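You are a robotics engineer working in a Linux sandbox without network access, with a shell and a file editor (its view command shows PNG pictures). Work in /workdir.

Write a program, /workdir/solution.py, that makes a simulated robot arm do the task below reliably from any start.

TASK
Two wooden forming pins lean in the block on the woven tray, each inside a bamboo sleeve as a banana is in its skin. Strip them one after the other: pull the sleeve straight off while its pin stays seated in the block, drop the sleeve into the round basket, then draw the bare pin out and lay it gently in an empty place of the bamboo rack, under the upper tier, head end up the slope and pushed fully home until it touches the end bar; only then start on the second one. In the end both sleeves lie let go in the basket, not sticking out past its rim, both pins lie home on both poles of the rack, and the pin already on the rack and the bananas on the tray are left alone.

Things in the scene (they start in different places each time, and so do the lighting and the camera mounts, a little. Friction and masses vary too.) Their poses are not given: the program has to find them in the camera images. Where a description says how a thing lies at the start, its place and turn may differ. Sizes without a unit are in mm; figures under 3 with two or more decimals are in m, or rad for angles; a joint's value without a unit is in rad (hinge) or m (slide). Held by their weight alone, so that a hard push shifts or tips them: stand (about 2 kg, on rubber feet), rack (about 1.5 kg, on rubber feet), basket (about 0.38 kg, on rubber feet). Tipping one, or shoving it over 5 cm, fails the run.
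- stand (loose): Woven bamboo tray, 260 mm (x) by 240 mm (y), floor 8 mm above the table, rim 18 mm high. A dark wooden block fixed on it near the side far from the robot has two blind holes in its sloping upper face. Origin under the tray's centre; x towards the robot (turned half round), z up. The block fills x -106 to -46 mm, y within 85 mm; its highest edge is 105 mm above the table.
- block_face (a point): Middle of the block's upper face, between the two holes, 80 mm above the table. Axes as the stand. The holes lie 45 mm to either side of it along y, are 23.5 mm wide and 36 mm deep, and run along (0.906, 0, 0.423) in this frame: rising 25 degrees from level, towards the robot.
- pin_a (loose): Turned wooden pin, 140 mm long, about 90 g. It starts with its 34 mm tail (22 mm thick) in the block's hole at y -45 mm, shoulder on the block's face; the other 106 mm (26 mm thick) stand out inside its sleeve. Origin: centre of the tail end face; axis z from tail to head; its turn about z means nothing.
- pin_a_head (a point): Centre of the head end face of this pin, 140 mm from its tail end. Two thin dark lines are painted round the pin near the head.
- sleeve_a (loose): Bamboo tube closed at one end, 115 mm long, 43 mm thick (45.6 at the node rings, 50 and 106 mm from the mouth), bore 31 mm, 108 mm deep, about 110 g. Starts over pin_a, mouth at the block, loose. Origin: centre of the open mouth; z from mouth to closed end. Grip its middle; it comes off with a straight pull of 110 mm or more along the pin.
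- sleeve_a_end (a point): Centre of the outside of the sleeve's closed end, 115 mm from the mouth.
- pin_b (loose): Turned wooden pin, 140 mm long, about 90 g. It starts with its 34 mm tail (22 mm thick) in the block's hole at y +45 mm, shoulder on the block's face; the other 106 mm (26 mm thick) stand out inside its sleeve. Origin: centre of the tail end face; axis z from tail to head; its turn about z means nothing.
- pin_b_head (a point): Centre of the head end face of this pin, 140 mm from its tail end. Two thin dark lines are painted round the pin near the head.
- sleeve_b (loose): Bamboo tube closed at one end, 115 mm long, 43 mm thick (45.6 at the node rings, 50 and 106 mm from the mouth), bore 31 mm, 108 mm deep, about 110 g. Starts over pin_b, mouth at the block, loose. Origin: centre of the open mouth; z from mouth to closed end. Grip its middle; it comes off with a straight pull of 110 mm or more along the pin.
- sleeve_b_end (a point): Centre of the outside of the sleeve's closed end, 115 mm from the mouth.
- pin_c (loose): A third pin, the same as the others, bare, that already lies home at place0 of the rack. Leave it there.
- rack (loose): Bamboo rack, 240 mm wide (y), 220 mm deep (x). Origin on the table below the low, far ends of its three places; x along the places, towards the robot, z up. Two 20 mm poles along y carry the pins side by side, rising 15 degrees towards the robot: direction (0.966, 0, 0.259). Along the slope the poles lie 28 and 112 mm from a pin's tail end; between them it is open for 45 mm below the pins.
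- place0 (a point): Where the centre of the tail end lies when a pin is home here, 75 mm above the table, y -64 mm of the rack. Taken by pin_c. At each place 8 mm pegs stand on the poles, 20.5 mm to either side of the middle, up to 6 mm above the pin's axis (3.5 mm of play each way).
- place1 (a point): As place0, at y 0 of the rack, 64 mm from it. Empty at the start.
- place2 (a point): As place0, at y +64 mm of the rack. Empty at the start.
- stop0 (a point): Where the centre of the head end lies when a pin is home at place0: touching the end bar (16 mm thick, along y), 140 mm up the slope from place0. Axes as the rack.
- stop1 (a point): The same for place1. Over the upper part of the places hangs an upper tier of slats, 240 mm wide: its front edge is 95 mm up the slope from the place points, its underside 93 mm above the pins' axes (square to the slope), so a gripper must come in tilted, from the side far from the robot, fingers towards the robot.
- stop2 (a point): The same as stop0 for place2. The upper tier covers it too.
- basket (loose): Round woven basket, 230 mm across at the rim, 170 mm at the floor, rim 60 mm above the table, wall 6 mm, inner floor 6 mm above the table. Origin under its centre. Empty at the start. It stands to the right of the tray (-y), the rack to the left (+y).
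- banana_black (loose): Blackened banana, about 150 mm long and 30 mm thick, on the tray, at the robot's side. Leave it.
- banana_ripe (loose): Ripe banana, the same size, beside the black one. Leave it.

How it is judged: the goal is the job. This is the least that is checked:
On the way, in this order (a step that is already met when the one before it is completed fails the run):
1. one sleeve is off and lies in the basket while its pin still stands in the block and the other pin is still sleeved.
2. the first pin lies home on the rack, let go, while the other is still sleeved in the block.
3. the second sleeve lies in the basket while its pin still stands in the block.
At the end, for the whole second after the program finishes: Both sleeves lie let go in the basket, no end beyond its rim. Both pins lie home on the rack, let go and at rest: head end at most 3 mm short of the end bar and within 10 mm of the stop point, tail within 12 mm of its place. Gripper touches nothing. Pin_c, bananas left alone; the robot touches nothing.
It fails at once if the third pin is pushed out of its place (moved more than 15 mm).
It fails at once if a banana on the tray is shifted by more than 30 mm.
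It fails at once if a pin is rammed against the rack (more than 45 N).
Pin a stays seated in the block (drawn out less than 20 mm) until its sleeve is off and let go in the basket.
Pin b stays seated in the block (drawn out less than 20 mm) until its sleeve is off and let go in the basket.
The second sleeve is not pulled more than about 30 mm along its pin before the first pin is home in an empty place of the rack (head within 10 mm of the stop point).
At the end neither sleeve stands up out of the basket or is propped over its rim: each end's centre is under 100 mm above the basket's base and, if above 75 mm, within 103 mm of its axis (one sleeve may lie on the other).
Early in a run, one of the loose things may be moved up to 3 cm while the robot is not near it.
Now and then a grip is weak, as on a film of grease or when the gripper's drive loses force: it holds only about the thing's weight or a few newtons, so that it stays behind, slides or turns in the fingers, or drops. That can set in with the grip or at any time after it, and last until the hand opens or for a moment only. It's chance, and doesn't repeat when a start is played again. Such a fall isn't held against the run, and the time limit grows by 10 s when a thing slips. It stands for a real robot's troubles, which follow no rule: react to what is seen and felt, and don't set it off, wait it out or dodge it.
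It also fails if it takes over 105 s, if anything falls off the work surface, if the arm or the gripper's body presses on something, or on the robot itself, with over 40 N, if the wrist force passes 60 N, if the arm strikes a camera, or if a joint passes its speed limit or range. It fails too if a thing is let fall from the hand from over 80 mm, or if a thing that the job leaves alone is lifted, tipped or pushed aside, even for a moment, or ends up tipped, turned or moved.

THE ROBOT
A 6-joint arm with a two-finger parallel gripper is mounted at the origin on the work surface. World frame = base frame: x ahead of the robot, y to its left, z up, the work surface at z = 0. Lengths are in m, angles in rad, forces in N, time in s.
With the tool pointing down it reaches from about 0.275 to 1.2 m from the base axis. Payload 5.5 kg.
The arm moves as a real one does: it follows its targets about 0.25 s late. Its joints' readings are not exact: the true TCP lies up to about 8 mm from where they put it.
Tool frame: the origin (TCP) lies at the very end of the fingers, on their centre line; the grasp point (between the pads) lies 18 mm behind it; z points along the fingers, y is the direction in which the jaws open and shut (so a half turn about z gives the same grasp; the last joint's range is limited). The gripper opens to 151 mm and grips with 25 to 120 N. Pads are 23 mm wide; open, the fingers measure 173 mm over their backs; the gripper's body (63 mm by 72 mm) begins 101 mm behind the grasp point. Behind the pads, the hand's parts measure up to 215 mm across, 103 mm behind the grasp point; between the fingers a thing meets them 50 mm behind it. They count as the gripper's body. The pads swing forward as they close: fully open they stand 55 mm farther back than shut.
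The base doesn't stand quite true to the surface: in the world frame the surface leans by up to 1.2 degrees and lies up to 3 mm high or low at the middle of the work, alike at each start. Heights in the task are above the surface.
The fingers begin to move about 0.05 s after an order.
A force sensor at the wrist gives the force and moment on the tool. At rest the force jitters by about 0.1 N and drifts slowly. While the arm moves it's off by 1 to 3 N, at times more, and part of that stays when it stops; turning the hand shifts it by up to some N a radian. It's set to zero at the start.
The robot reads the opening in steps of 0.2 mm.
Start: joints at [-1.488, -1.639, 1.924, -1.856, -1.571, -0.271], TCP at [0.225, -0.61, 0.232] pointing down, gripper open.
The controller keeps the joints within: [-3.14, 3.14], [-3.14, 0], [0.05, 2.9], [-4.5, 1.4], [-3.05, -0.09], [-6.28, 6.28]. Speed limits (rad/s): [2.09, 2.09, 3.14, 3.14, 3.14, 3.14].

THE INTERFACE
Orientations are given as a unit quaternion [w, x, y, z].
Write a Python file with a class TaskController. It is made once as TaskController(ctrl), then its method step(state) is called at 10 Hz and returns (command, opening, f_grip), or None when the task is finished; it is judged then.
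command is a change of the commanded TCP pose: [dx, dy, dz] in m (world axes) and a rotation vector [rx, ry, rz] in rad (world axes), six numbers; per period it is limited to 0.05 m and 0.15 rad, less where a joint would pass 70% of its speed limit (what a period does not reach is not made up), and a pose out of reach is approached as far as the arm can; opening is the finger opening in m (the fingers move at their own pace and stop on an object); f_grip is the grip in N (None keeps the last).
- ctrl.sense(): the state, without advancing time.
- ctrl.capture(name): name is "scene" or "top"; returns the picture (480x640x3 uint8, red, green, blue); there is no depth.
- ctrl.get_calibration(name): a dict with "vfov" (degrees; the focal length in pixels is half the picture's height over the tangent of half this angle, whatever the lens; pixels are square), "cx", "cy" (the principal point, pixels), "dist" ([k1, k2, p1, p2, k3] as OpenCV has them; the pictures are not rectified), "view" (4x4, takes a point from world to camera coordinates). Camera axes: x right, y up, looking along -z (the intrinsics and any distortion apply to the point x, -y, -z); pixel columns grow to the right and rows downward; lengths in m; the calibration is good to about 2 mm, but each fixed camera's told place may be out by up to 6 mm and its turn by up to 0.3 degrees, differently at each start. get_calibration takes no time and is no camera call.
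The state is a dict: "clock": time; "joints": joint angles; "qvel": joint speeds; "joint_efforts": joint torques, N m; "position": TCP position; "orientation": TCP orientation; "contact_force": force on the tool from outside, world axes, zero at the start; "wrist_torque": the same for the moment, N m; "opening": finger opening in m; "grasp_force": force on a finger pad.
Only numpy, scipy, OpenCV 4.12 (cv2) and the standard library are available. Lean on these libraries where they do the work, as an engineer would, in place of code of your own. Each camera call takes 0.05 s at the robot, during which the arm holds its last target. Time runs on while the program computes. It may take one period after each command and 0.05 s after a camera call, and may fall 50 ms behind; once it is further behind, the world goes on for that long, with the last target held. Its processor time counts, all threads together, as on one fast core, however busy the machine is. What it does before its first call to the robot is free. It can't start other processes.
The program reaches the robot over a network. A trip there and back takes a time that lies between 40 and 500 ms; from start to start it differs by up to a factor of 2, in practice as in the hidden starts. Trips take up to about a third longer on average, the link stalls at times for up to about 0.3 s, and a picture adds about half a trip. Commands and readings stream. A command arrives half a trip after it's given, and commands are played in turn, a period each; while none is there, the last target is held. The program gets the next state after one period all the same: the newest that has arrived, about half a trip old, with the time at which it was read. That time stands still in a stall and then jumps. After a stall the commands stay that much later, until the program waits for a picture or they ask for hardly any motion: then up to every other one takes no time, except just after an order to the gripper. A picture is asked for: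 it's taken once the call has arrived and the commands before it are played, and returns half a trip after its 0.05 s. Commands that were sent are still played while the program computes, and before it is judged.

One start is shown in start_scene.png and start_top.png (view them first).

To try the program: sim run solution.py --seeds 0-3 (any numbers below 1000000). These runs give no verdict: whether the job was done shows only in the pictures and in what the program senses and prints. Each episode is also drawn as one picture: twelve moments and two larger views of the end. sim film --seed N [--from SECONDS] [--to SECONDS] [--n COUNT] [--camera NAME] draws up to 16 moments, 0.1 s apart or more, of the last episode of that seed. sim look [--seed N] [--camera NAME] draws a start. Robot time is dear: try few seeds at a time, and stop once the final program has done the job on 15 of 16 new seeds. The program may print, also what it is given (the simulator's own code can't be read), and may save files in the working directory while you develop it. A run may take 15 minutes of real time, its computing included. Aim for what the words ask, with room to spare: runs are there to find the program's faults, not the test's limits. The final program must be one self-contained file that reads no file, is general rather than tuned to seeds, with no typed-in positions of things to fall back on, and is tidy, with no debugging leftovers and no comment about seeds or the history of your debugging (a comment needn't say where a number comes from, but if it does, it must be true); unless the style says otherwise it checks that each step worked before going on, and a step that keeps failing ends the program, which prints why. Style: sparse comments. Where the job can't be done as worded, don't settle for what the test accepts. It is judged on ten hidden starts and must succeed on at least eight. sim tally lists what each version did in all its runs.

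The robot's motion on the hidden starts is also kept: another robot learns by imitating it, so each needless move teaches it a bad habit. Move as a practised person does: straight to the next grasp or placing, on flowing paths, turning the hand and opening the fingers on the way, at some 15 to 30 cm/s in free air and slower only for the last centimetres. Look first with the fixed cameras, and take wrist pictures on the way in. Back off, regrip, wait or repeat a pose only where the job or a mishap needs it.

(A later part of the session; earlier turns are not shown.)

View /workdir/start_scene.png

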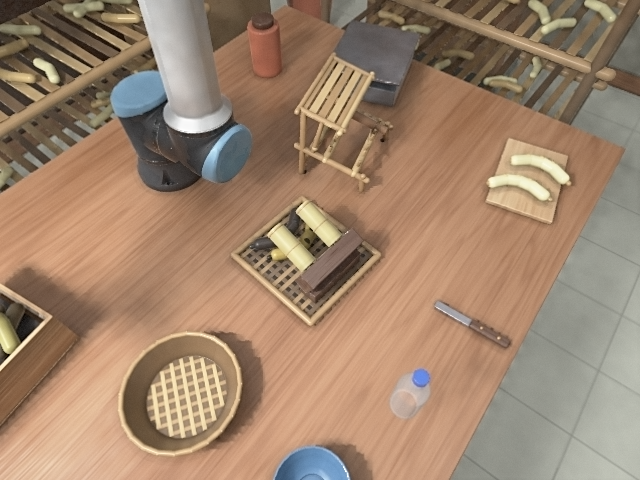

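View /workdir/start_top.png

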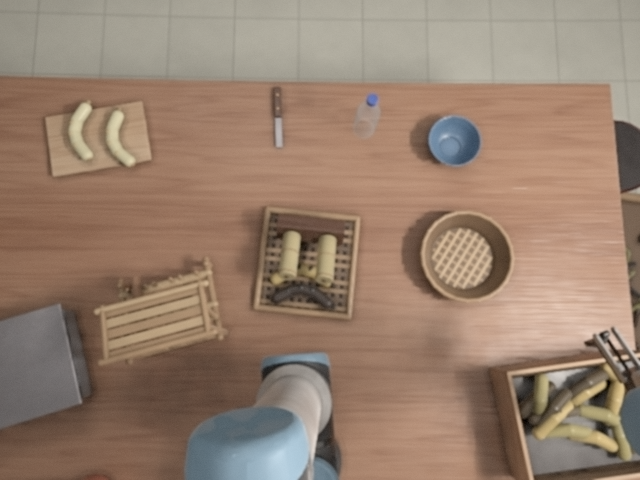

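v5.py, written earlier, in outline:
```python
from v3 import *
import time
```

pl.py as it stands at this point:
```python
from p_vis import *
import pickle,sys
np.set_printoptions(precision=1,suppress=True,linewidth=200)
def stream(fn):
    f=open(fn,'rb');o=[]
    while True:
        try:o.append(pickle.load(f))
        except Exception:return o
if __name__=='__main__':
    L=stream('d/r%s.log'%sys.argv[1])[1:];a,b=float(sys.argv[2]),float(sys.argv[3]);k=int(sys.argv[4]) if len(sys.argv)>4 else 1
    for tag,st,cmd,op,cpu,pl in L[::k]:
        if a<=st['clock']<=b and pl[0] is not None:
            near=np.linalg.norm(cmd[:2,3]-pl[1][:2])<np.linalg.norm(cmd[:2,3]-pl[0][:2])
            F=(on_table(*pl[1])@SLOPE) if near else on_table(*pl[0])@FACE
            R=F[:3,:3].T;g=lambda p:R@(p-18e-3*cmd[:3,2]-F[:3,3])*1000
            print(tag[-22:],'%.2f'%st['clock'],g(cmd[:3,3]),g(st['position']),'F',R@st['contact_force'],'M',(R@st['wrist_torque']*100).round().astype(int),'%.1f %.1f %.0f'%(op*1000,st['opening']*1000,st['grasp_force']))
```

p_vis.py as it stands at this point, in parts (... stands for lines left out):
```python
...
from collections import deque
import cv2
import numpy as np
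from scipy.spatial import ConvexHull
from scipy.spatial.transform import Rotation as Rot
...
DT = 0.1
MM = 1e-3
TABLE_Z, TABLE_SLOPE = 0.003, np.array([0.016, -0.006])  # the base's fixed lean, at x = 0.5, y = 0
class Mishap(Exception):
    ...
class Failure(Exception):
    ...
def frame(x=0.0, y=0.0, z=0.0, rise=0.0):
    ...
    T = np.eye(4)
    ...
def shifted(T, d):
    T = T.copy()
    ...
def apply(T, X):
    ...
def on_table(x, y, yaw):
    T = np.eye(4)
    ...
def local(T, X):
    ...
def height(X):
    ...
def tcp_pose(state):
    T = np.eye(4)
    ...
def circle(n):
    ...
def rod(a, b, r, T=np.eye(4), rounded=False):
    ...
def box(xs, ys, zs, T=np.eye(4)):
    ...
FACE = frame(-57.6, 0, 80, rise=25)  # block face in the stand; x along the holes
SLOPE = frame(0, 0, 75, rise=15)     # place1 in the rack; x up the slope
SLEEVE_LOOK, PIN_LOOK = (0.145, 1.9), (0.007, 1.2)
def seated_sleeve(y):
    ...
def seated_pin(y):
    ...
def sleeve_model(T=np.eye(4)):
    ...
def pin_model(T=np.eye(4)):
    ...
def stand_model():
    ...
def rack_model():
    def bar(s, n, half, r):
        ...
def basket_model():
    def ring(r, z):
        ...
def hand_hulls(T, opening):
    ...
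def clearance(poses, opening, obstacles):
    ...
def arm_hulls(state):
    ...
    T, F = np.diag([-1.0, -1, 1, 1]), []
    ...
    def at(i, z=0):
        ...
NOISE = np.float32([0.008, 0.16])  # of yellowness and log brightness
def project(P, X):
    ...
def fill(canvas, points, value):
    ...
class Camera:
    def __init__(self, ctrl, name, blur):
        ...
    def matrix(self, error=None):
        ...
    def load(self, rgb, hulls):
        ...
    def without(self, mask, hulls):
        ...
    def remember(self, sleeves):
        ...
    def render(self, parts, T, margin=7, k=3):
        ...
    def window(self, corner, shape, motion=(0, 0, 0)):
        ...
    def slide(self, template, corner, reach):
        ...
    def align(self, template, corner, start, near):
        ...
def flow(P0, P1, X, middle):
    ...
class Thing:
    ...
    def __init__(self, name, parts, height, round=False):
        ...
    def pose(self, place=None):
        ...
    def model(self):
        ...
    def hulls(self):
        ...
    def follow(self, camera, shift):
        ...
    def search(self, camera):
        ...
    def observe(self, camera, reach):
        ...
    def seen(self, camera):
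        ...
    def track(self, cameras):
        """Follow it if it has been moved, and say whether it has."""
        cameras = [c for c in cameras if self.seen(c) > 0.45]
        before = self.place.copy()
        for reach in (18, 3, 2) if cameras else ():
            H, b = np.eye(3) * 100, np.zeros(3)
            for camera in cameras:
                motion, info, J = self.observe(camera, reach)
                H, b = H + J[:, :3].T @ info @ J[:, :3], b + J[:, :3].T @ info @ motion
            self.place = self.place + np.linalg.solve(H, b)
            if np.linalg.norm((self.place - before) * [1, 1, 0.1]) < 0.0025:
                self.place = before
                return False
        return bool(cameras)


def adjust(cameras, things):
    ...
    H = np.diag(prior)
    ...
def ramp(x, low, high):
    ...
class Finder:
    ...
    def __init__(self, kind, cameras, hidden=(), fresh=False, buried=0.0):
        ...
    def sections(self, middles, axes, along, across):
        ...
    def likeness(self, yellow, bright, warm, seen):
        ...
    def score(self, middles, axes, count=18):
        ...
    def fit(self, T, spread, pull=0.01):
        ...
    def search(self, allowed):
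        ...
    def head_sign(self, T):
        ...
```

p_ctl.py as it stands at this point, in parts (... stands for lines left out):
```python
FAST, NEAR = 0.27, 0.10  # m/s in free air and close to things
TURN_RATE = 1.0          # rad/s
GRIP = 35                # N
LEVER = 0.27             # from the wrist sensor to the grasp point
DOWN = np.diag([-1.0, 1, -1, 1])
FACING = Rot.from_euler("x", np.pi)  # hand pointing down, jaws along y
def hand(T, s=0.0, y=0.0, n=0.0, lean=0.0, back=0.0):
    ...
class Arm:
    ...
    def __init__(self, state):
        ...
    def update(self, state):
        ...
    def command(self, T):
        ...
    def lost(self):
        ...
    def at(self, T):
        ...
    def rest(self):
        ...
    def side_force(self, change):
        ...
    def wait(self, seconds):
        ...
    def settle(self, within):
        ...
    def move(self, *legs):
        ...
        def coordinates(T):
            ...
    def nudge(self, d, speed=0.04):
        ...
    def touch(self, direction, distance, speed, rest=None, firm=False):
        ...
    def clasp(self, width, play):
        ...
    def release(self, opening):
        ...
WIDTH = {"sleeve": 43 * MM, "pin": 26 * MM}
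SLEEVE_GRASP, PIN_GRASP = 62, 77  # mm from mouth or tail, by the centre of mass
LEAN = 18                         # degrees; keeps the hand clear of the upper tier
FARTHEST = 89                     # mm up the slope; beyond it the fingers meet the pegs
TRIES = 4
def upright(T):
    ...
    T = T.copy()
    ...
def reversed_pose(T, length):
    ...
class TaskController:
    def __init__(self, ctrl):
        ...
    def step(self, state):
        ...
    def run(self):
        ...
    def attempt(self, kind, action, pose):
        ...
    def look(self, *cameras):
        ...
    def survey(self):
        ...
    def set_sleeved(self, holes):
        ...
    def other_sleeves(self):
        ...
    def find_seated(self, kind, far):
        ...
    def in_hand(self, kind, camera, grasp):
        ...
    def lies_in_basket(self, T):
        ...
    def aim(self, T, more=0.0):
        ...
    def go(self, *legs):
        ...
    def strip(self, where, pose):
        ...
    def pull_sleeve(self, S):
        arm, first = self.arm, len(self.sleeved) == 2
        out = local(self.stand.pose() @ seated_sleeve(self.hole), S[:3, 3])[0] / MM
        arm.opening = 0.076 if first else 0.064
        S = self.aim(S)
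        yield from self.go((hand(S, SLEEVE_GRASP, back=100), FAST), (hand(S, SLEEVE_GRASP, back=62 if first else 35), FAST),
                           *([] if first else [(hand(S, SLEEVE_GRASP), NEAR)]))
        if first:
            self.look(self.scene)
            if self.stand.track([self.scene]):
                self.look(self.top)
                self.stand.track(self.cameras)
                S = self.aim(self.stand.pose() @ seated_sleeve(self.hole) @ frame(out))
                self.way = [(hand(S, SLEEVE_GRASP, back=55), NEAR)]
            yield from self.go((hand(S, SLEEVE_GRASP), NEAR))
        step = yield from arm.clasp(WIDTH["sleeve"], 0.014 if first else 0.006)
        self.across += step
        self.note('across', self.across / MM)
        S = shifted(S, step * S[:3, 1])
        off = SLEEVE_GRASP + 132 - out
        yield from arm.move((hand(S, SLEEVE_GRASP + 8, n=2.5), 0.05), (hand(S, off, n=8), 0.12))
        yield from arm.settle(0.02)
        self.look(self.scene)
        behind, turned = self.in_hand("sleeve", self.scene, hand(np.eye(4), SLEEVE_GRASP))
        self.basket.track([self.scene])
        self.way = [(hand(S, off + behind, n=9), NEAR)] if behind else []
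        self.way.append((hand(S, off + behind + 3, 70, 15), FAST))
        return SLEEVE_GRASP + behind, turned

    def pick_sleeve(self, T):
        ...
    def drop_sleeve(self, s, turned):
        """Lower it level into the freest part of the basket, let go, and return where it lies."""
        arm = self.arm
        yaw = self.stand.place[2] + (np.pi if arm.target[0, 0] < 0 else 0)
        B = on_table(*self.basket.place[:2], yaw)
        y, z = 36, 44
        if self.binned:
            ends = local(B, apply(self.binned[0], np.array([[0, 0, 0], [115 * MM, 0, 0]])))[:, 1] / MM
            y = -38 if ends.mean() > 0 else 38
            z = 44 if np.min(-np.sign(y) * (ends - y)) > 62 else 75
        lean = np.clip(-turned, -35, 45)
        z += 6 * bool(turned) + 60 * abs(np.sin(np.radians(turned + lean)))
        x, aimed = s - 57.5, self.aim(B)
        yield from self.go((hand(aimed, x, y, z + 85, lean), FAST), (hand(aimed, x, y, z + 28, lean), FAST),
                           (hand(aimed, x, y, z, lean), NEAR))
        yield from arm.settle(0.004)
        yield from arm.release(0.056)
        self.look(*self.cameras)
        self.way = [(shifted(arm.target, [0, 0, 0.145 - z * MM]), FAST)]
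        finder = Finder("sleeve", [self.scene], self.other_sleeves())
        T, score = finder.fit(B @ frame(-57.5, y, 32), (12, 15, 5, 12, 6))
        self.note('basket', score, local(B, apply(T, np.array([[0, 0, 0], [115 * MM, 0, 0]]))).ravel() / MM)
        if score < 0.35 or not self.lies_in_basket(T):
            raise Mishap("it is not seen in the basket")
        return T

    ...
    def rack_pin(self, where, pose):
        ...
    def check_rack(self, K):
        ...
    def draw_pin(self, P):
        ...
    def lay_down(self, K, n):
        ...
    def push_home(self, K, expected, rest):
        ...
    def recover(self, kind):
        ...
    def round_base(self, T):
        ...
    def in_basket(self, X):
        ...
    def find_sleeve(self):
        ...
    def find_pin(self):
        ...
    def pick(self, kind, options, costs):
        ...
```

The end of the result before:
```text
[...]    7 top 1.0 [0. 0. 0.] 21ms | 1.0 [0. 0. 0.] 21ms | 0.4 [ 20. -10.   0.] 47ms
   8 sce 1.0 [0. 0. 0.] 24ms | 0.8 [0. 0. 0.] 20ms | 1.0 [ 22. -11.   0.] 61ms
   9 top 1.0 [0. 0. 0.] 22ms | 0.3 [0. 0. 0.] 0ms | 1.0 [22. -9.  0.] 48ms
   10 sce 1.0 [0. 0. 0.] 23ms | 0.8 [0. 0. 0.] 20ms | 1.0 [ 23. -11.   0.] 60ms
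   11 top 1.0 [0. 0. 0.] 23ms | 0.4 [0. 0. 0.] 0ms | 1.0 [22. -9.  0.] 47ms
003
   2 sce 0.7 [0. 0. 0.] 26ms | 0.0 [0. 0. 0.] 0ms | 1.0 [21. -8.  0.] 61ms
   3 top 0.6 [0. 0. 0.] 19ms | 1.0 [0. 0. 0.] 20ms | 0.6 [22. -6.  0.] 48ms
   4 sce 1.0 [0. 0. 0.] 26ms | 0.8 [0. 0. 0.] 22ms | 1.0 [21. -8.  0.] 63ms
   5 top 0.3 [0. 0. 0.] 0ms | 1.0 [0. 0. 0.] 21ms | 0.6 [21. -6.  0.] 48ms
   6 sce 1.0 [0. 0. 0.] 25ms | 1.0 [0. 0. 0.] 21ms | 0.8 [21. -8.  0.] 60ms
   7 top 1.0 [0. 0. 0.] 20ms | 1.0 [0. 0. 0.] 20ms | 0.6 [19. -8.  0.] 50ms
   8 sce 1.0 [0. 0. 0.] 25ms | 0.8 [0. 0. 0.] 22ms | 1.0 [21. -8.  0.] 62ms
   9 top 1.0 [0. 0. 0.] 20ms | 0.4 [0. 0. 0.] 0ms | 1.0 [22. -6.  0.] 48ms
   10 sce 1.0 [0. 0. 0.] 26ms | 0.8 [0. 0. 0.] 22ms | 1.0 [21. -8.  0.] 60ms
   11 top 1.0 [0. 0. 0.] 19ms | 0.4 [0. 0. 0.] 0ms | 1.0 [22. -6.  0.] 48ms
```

```bash
cd /workdir; python3 - <<'E'
s=open('p_vis.py').read()
s=s.replace("if np.linalg.norm((self.place - before) * [1, 1, 0.1]) < 0.0025:","if np.linalg.norm((self.place - before) * [1, 1, 0.1]) < 0.0025 or max(map(self.seen, cameras)) < 0.4:")
open('p_vis.py','w').write(s)
s=open('p_ctl.py').read()
s=s.replace('''        finder = Finder("sleeve", [self.scene], self.other_sleeves())
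        T, score = finder.fit(B''','''        self.basket.track([self.scene])
        finder = Finder("sleeve", [self.scene], self.other_sleeves())
        T, score = finder.fit(B''')
open('p_ctl.py','w').write(s)
E
cat > go.sh <<'E'
#!/bin/bash
# go.sh RUN seeds [extra]
(cat p_vis.py p_ctl.py; echo; echo RUN=$1; cat p_dbg.py $3) > dev.py; sim run dev.py --seeds $2 | grep -v "printed:" | sed 's/(forces smoothed.*limit)//'
E
chmod +x go.sh; ./go.sh 2 9-12
```

```text
seed 9: ran (60.96 s, 2.24 s of it while the program computed)
  peaks : {'wrist_N': 7.39, 'joint_speed': 0.35}
    /workdir/d/r2_247
     8.3 across 1.23
     10.1 in hand sleeve 2.21 2.68 0.58
       moved basket [17.4  8.8  0. ]
     12.9 basket 0.61 [-59.26  27.37  31.86  55.74  26.58  31.81]
     12.9 seated pin -3.99 0.86
     17.1 across 1.6
     18.5 in hand pin 0.08 0.02 0.0
    19.2 s, pin: it slipped out of the fingers
     20.9 seated pin -3.85 0.93
    The pin is found: seated.
     23.6 across 1.82
     25.0 in hand pin 0.08 0.02 0.0
     31.2 down [65.   -0.   -0.24] [-0.48 -0.34  3.46] -0.27
     34.0 home [76.61  0.    0.36] [-7.25 -0.51 -0.17]
     34.6 on rack [-2.16  0.68 -0.61] 0.52
     39.0 across 1.84
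     40.8 in hand sleeve 8.52 1.0 0.65
     43.7 basket 0.39 [-50.05 -37.22  31.85  64.94 -38.77  32.86]
     43.7 seated pin -12.71 0.73
     48.0 across 1.83
     49.4 in hand pin 0.08 0.02 0.0
     54.9 down [65.   -0.    0.01] [-0.45 -0.08  3.37] -0.21
     57.6 home [78.44 -0.    0.61] [-6.23 -0.56 -0.66]
     58.5 on rack [-2.46  1.85 -1.12] 0.62
    Done: both sleeves are in the basket and both pins are home.
seed 10: ran (48.45 s, 3.14 s of it while the program computed)
  peaks : {'wrist_N': 25.66, 'joint_speed': 0.38}
    /workdir/d/r2_484
     8.2 across 0.14
     10.1 in hand sleeve 6.21 1.24 1.06
       moved basket [  7.  -20.1   0. ]
     13.7 basket 0.58 [-51.32  38.03  26.93  63.1   48.05  32.79]
     13.7 seated pin -3.83 0.89
     17.9 across 0.61
     19.4 in hand pin 37.21 0.19 0.66
    20.0 s, pin: it stayed behind in its hole
     21.8 seated pin -10.23 0.9
     25.5 seated pin -9.63 0.87
     25.5 search [ 0.67 -0.08  0.07] 0.7
     25.5 rack 0 [-8.04 -0.03 -0.06] 0.0
     25.5 rack 64 [-8.04 63.97 -0.06] 0.0
     25.5 head -1.34
    The pin is found: fallen.
     25.5 pick 77 0 18 9.66 0.68 [ 0.84 -0.07 -0.54]
     36.1 picked 77.31 -0.95 None
    38.4 s, pin: the hand ran into something
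     40.0 seated pin -24.73 -0.03
    Stopped: the arm does not reach its target
seed 11: ran (80.65 s, 3.67 s of it while the program computed)
  peaks : {'wrist_N': 52.3, 'joint_speed': 0.42}
    /workdir/d/r2_687
     8.1 across -1.02
     9.9 in hand sleeve 8.78 6.56 0.88
       moved basket [-9.4 25.4  0. ]
     13.4 basket 0.48 [-57.63  29.72  34.5   57.06  35.36  28.22]
     13.4 seated pin -9.55 0.72
     17.5 across -1.53
     18.9 in hand pin 28.67 -0.07 0.66
    19.9 s, pin: it stayed behind in its hole
     21.7 seated pin 14.13 -0.09
     25.3 seated pin -4.09 -0.2
     25.3 search [ 0.52 -0.15  0.03] 0.83
     25.3 rack 0 [-9.62 -1.56  1.89] -0.02
     25.3 rack 64 [-25.33  63.73  -0.63] -0.01
     25.3 head 1.14
    The pin is found: fallen.
     25.3 pick 68 9 18 1.75 0.55 [-0.99  0.14 -0.01]
     34.1 picked 68.31 8.05 None
     41.3 down [56.31  0.   20.15] [14.24  2.36 50.92] 3.37
    The pin has shifted in the fingers; letting the poles level it.
     47.1 home [56.38 -0.02  1.5 ] [ 0.28 -0.13  1.1 ]
    The end bar was not felt where it should be; gripping afresh.
     52.4 home [68.61 -0.01  1.5 ] [-6.25 -0.02 -0.99]
     53.2 on rack [-3.68  3.63 -1.02] 0.73
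     57.6 across -1.62
     59.6 in hand sleeve 9.81 7.78 0.88
     63.0 basket 0.59 [-54.41 -41.67  37.07  60.56 -40.05  34.64]
     63.0 seated pin -7.37 0.7
     67.5 across -2.12
     69.1 in hand pin 1.02 -0.17 0.72
     74.7 down [65.   -0.   -0.77] [0.36 0.1  5.29] 0.11
     77.5 home [76.64 -0.   -0.17] [-5.36 -0.41 -0.83]
     78.1 on rack [-2.48  2.17 -0.42] 0.83
    Done: both sleeves are in the basket and both pins are home.
seed 12: ran (55.27 s, 1.97 s of it while the program computed)
  peaks : {'wrist_N': 6.42, 'joint_speed': 0.27}
    /workdir/d/r2_780
     8.2 across 0.07
     10.0 in hand sleeve 7.44 7.05 0.89
       moved basket [-13.3   9.5   0. ]
     13.4 basket 0.96 [-59.29  30.45  27.67  55.45  25.14  33.16]
     13.4 seated pin -2.39 0.87
     17.7 across 0.16
     19.1 in hand pin -3.43 0.19 0.71
     24.9 down [65.    0.   -0.43] [-0.29  0.07  3.88] 0.14
     27.9 home [78.41  0.    0.17] [-5.88  0.23 -1.06]
     28.4 on rack [-1.78  1.37 -0.93] 0.28
     32.5 across -0.03
     34.5 in hand sleeve 6.1 7.58 0.77
     38.0 basket 0.93 [-61.57 -41.57  33.96  53.06 -49.55  29.44]
     38.0 seated pin -1.17 0.8
     42.3 across -0.17
     43.7 in hand pin -0.36 0.07 0.65
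     49.1 down [65.   -0.   -0.03] [ 0.38 -0.03  6.84] 0.49
     52.2 home [79.65 -0.    0.57] [-5.76 -0.22 -0.1 ]
     52.8 on rack [-2.8   0.69 -0.75] 0.69
    Done: both sleeves are in the basket and both pins are home.
seed 9 drawn, picture: /workdir/pics/film_26_9.png
seed 10 drawn, picture: /workdir/pics/film_26_10.png
seed 11 drawn, picture: /workdir/pics/film_26_11.png
seed 12 drawn, picture: /workdir/pics/film_26_12.png
4 run
```

```bash
cd /workdir; cat > v7.py <<'E'
from v5 import *
import sys
rows=[]
for k in sys.argv[2:]:
    cams,pics=load(k);r=[]
    for j in eval(sys.argv[1]):
        if j>=len(pics):r.append(np.zeros((320,320,3),np.uint8));continue
        tag,n,im,st,err,pl=pics[j];c=cams[n];c.error=err[n=='top'];S=on_table(*pl[0])
        z=draw(c,im,[S@seated_pin(45),tcp(st)@np.linalg.inv(frame(77,0,0,18)@np.diag([-1.,1,-1,1])@frame(0,0,18))],'pin',320)
        cv2.putText(z,'%d %.1f'%(j,st['clock']),(3,14),0,.5,(255,255,255));r.append(z)
    rows.append(np.hstack(r))
cv2.imwrite('a.png',np.vstack(rows)[:,:,::-1])
E
python3 v7.py "range(4,10)" 2_247 2_484 2_687 2_780; python3 pl.py 2_247 17 19.3 1; python3 pl.py 2_484 17.6 21 2;python3 pl.py 2_687 17.2 20.5 2
```

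View /workdir/a.png

```text
ack_pin/draw_pin/clasp 17.01 [43.  46.6 -2.6] [42.9 46.4 -2.4] F [ 0.8 -2.1 -0.8] M [ 63 195   7] 14.0 24.1 35
rack_pin/draw_pin/move 17.09 [44.3 46.6 -2.6] [42.9 46.5 -2.4] F [ 1.  -0.6 -1.3] M [112 196  14] 14.0 24.1 35
rack_pin/draw_pin/move 17.22 [47.5 46.6 -2.7] [42.9 46.4 -2.5] F [ 0.6 -2.8 -2.2] M [ 42 208   6] 14.0 25.9 3
rack_pin/draw_pin/move 17.32 [52.7 46.6 -2.8] [43.  46.4 -2.5] F [ 0.3 -2.8 -2.5] M [ 32 214   4] 14.0 25.9 2
rack_pin/draw_pin/move 17.41 [59.2 46.6 -2.9] [43.3 46.5 -2.6] F [ 0.2 -3.2 -2. ] M [ 25 218   3] 14.0 25.9 2
rack_pin/draw_pin/move 17.51 [65.7 46.6 -3.1] [44.5 46.6 -2.6] F [ 0.3 -3.3 -1.9] M [ 23 217   1] 14.0 25.9 2
rack_pin/draw_pin/move 17.60 [72.2 46.6 -3.2] [46.9 46.6 -2.7] F [ 0.4 -3.3 -2. ] M [ 20 218   1] 14.0 25.9 2
rack_pin/draw_pin/move 17.71 [78.7 46.6 -3.4] [51.3 46.7 -2.8] F [ 0.  -3.3 -2.3] M [ 23 218   0] 14.0 25.9 2
rack_pin/draw_pin/move 17.81 [85.2 46.6 -3.5] [56.5 46.7 -2.8] F [ 0.5 -3.6 -2.4] M [ 21 217  -1] 14.0 25.9 2
rack_pin/draw_pin/move 17.91 [90.4 46.6 -3.6] [62.4 46.7 -3. ] F [ 0.6 -3.6 -2.3] M [ 19 217   0] 14.0 25.9 2
rack_pin/draw_pin/move 18.02 [93.7 46.6 -3.7] [69.1 46.7 -3.1] F [-0.2 -3.5 -2.1] M [ 18 215   0] 14.0 25.9 2
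rack_pin/draw_pin/move 18.12 [95.  46.6 -3.7] [75.5 46.7 -3.2] F [ 0.7 -3.2 -2.5] M [ 17 214  -2] 14.0 25.9 2
rack_pin/draw_pin/move 18.22 [95.  46.6 -3.7] [81.5 46.7 -3.3] F [ 0.5 -3.8 -2.1] M [ 16 211  -3] 14.0 25.9 2
tempt/rack_pin/go/move 18.32 [95.6 46.6  0.2] [86.6 46.7 -3.5] F [ 0.8 -3.7 -2.1] M [ 16 210  -1] 14.0 25.9 2
tempt/rack_pin/go/move 18.67 [97.1 46.6 10.1] [94.2 46.6 -3.7] F [ 0.1 -3.8 -2.6] M [ 14 212  -3] 14.0 25.9 2
tempt/rack_pin/go/move 18.77 [98.9 45.1 25. ] [94.7 46.6 -3.6] F [ 0.4 -3.8 -2.5] M [ 14 215  -2] 14.0 25.9 2
tempt/rack_pin/go/move 18.88 [98.4 37.9 40.4] [95.2 46.4 -2.1] F [ 0.4 -4.1 -3. ] M [ 12 215  -2] 14.0 25.9 2
tempt/rack_pin/go/move 18.98 [94.1 23.2 51.2] [96.2 46.2  2.6] F [ 0.7 -3.9 -3. ] M [ 15 214  -1] 14.0 25.9 2
tempt/rack_pin/go/move 19.07 [86.5  1.5 57.8] [97.3 45.3 10.5] F [ 0.4 -2.7 -3.2] M [ 22 211   1] 14.0 25.6 2
t/recover/release/wait 19.17 [86.5  1.5 57.8] [97.7 42.7 22. ] F [ 1.7 -1.1 -0.2] M [ 76 168  17] 44.0 18.9 2
t/recover/release/wait 19.27 [86.5  1.5 57.8] [96.2 34.9 35.1] F [ 1.5 -2.8 -1.5] M [ 21 198   6] 44.0 13.9 0
ack_pin/draw_pin/clasp 17.73 [43.  45.1 -2.6] [42.9 45.3 -2.5] F [0.6 5.2 2.5] M [ 80 188  19] 14.0 24.7 22
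rack_pin/draw_pin/move 17.93 [44.3 45.6 -2.6] [42.9 45.5 -2.4] F [0.2 6.2 2.1] M [114 190  24] 14.0 24.1 35
rack_pin/draw_pin/move 18.12 [52.7 45.6 -2.8] [43.  45.4 -2.5] F [0.1 3.6 1.1] M [ 25 209  12] 14.0 25.9 2
rack_pin/draw_pin/move 18.32 [65.7 45.6 -3.1] [44.5 45.6 -2.6] F [-0.3  3.   1.5] M [ 15 213   9] 14.0 25.9 2
rack_pin/draw_pin/move 18.52 [78.7 45.6 -3.4] [51.3 45.7 -2.7] F [-0.6  3.5  1.2] M [ 14 212  10] 14.0 25.9 2
rack_pin/draw_pin/move 18.73 [90.4 45.6 -3.6] [62.4 45.7 -2.9] F [-0.4  2.8  0.9] M [ 11 211   8] 14.0 25.9 2
rack_pin/draw_pin/move 18.93 [95.  45.6 -3.7] [74.9 45.7 -3.2] F [0.4 3.  1. ] M [  8 209   7] 14.0 25.9 2
rack_pin/draw_pin/move 19.12 [94.2 45.6 -3.8] [86.3 45.7 -3.4] F [0.2 2.7 0.9] M [  6 205   6] 14.0 25.9 2
rack_pin/draw_pin/move 19.54 [90.4 45.6 -4.3] [94.4 45.6 -3.7] F [0.2 3.1 1.3] M [  3 207   7] 14.0 25.9 2
rack_pin/draw_pin/move 19.74 [88.1 45.6 -4.5] [93.9 45.6 -3.8] F [0.5 3.  1. ] M [  3 192   7] 14.0 25.9 2
ck_pin/draw_pin/settle 19.94 [88.1 45.6 -4.5] [91.2 45.6 -4.2] F [0.5 3.2 1.2] M [  5 194   7] 14.0 25.9 3
t/recover/release/wait 20.14 [88.1 45.6 -4.5] [89.  45.6 -4.5] F [0.2 2.7 1.2] M [  7 195   6] 44.0 25.9 3
:attempt/recover/move 20.34 [85.3 45.6  5.6] [88.3 45.6 -4.5] F [0.3 2.7 1.4] M [ -5 203   6] 44.0 43.6 0
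:attempt/recover/move 20.54 [78.1 45.6 31.6] [88.  45.6 -3.6] F [0.7 2.5 0.9] M [ -6 203   6] 44.0 44.1 0
:attempt/recover/move 20.74 [70.4 45.6 59.5] [85.4 45.6  5.4] F [-0.   3.   0.4] M [ -8 203   6] 44.0 44.1 0
:attempt/recover/move 20.94 [65.9 45.6 75.4] [79.3 45.7 26.7] F [0.2 2.8 1.2] M [ -7 203   6] 44.0 44.1 0
ack_pin/draw_pin/clasp 17.33 [43.  44.  -2.6] [42.9 43.8 -2.6] F [-6.  -3.2  1. ] M [-85 199 -11] 14.0 24.7 23
rack_pin/draw_pin/move 17.53 [44.3 43.5 -2.6] [42.9 43.8 -2.5] F [-5.7 -3.3  1.2] M [-80 194 -10] 14.0 24.3 35
rack_pin/draw_pin/move 17.73 [52.7 43.5 -2.8] [42.9 43.7 -2.5] F [-6.  -2.2  0.9] M [-55 205  -8] 14.0 24.3 35
rack_pin/draw_pin/move 17.93 [65.7 43.5 -3.1] [44.1 43.6 -2.5] F [-8.2 -1.6  0.6] M [-19 294  -1] 14.0 24.3 35
rack_pin/draw_pin/move 18.13 [78.7 43.5 -3.4] [51.2 43.5 -2.7] F [-6.6 -0.9 -0.8] M [ -5 238   2] 14.0 24.3 35
rack_pin/draw_pin/move 18.33 [90.4 43.5 -3.6] [62.4 43.5 -3. ] F [-6.3 -1.2 -0.9] M [ -3 229   3] 14.0 24.3 35
rack_pin/draw_pin/move 18.53 [95.  43.5 -3.7] [75.  43.5 -3.3] F [-6.5 -0.7 -1.1] M [ -1 227   2] 14.0 24.3 35
rack_pin/draw_pin/move 18.73 [94.2 43.5 -3.8] [86.3 43.5 -3.5] F [-5.6 -1.7 -0.7] M [ -2 224   3] 14.0 24.3 35
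rack_pin/draw_pin/move 19.15 [89.  43.5 -3.9] [94.4 43.5 -3.8] F [-6.2 -1.4 -1. ] M [ -2 225   2] 14.0 24.3 35
rack_pin/draw_pin/move 19.35 [82.1 43.5 -4.1] [93.8 43.4 -3.8] F [-5.8 -1.1 -1.2] M [ -2 224   1] 14.0 24.3 35
rack_pin/draw_pin/move 19.55 [79.6 43.5 -4.2] [89.7 43.5 -3.9] F [-5.7 -0.8 -1.1] M [ -3 227   1] 14.0 24.3 35
ck_pin/draw_pin/settle 19.75 [79.6 43.5 -4.2] [84.2 43.5 -4.1] F [-6.4 -0.8 -1.2] M [ -2 231   2] 14.0 24.3 35
t/recover/release/wait 19.95 [79.6 43.5 -4.2] [80.9 43.5 -4.2] F [-6.4 -1.  -1. ] M [ -2 230   0] 44.0 24.3 35
:attempt/recover/move 20.15 [78.8 43.5 -1.3] [79.9 43.5 -4.2] F [-5.9 -1.  -0.3] M [ -3 207   2] 44.0 28.1 0
:attempt/recover/move 20.34 [73.6 43.5 17.5] [79.7 43.5 -4.2] F [-5.8 -1.3 -0.5] M [ -2 203   2] 44.0 44.1 0
```

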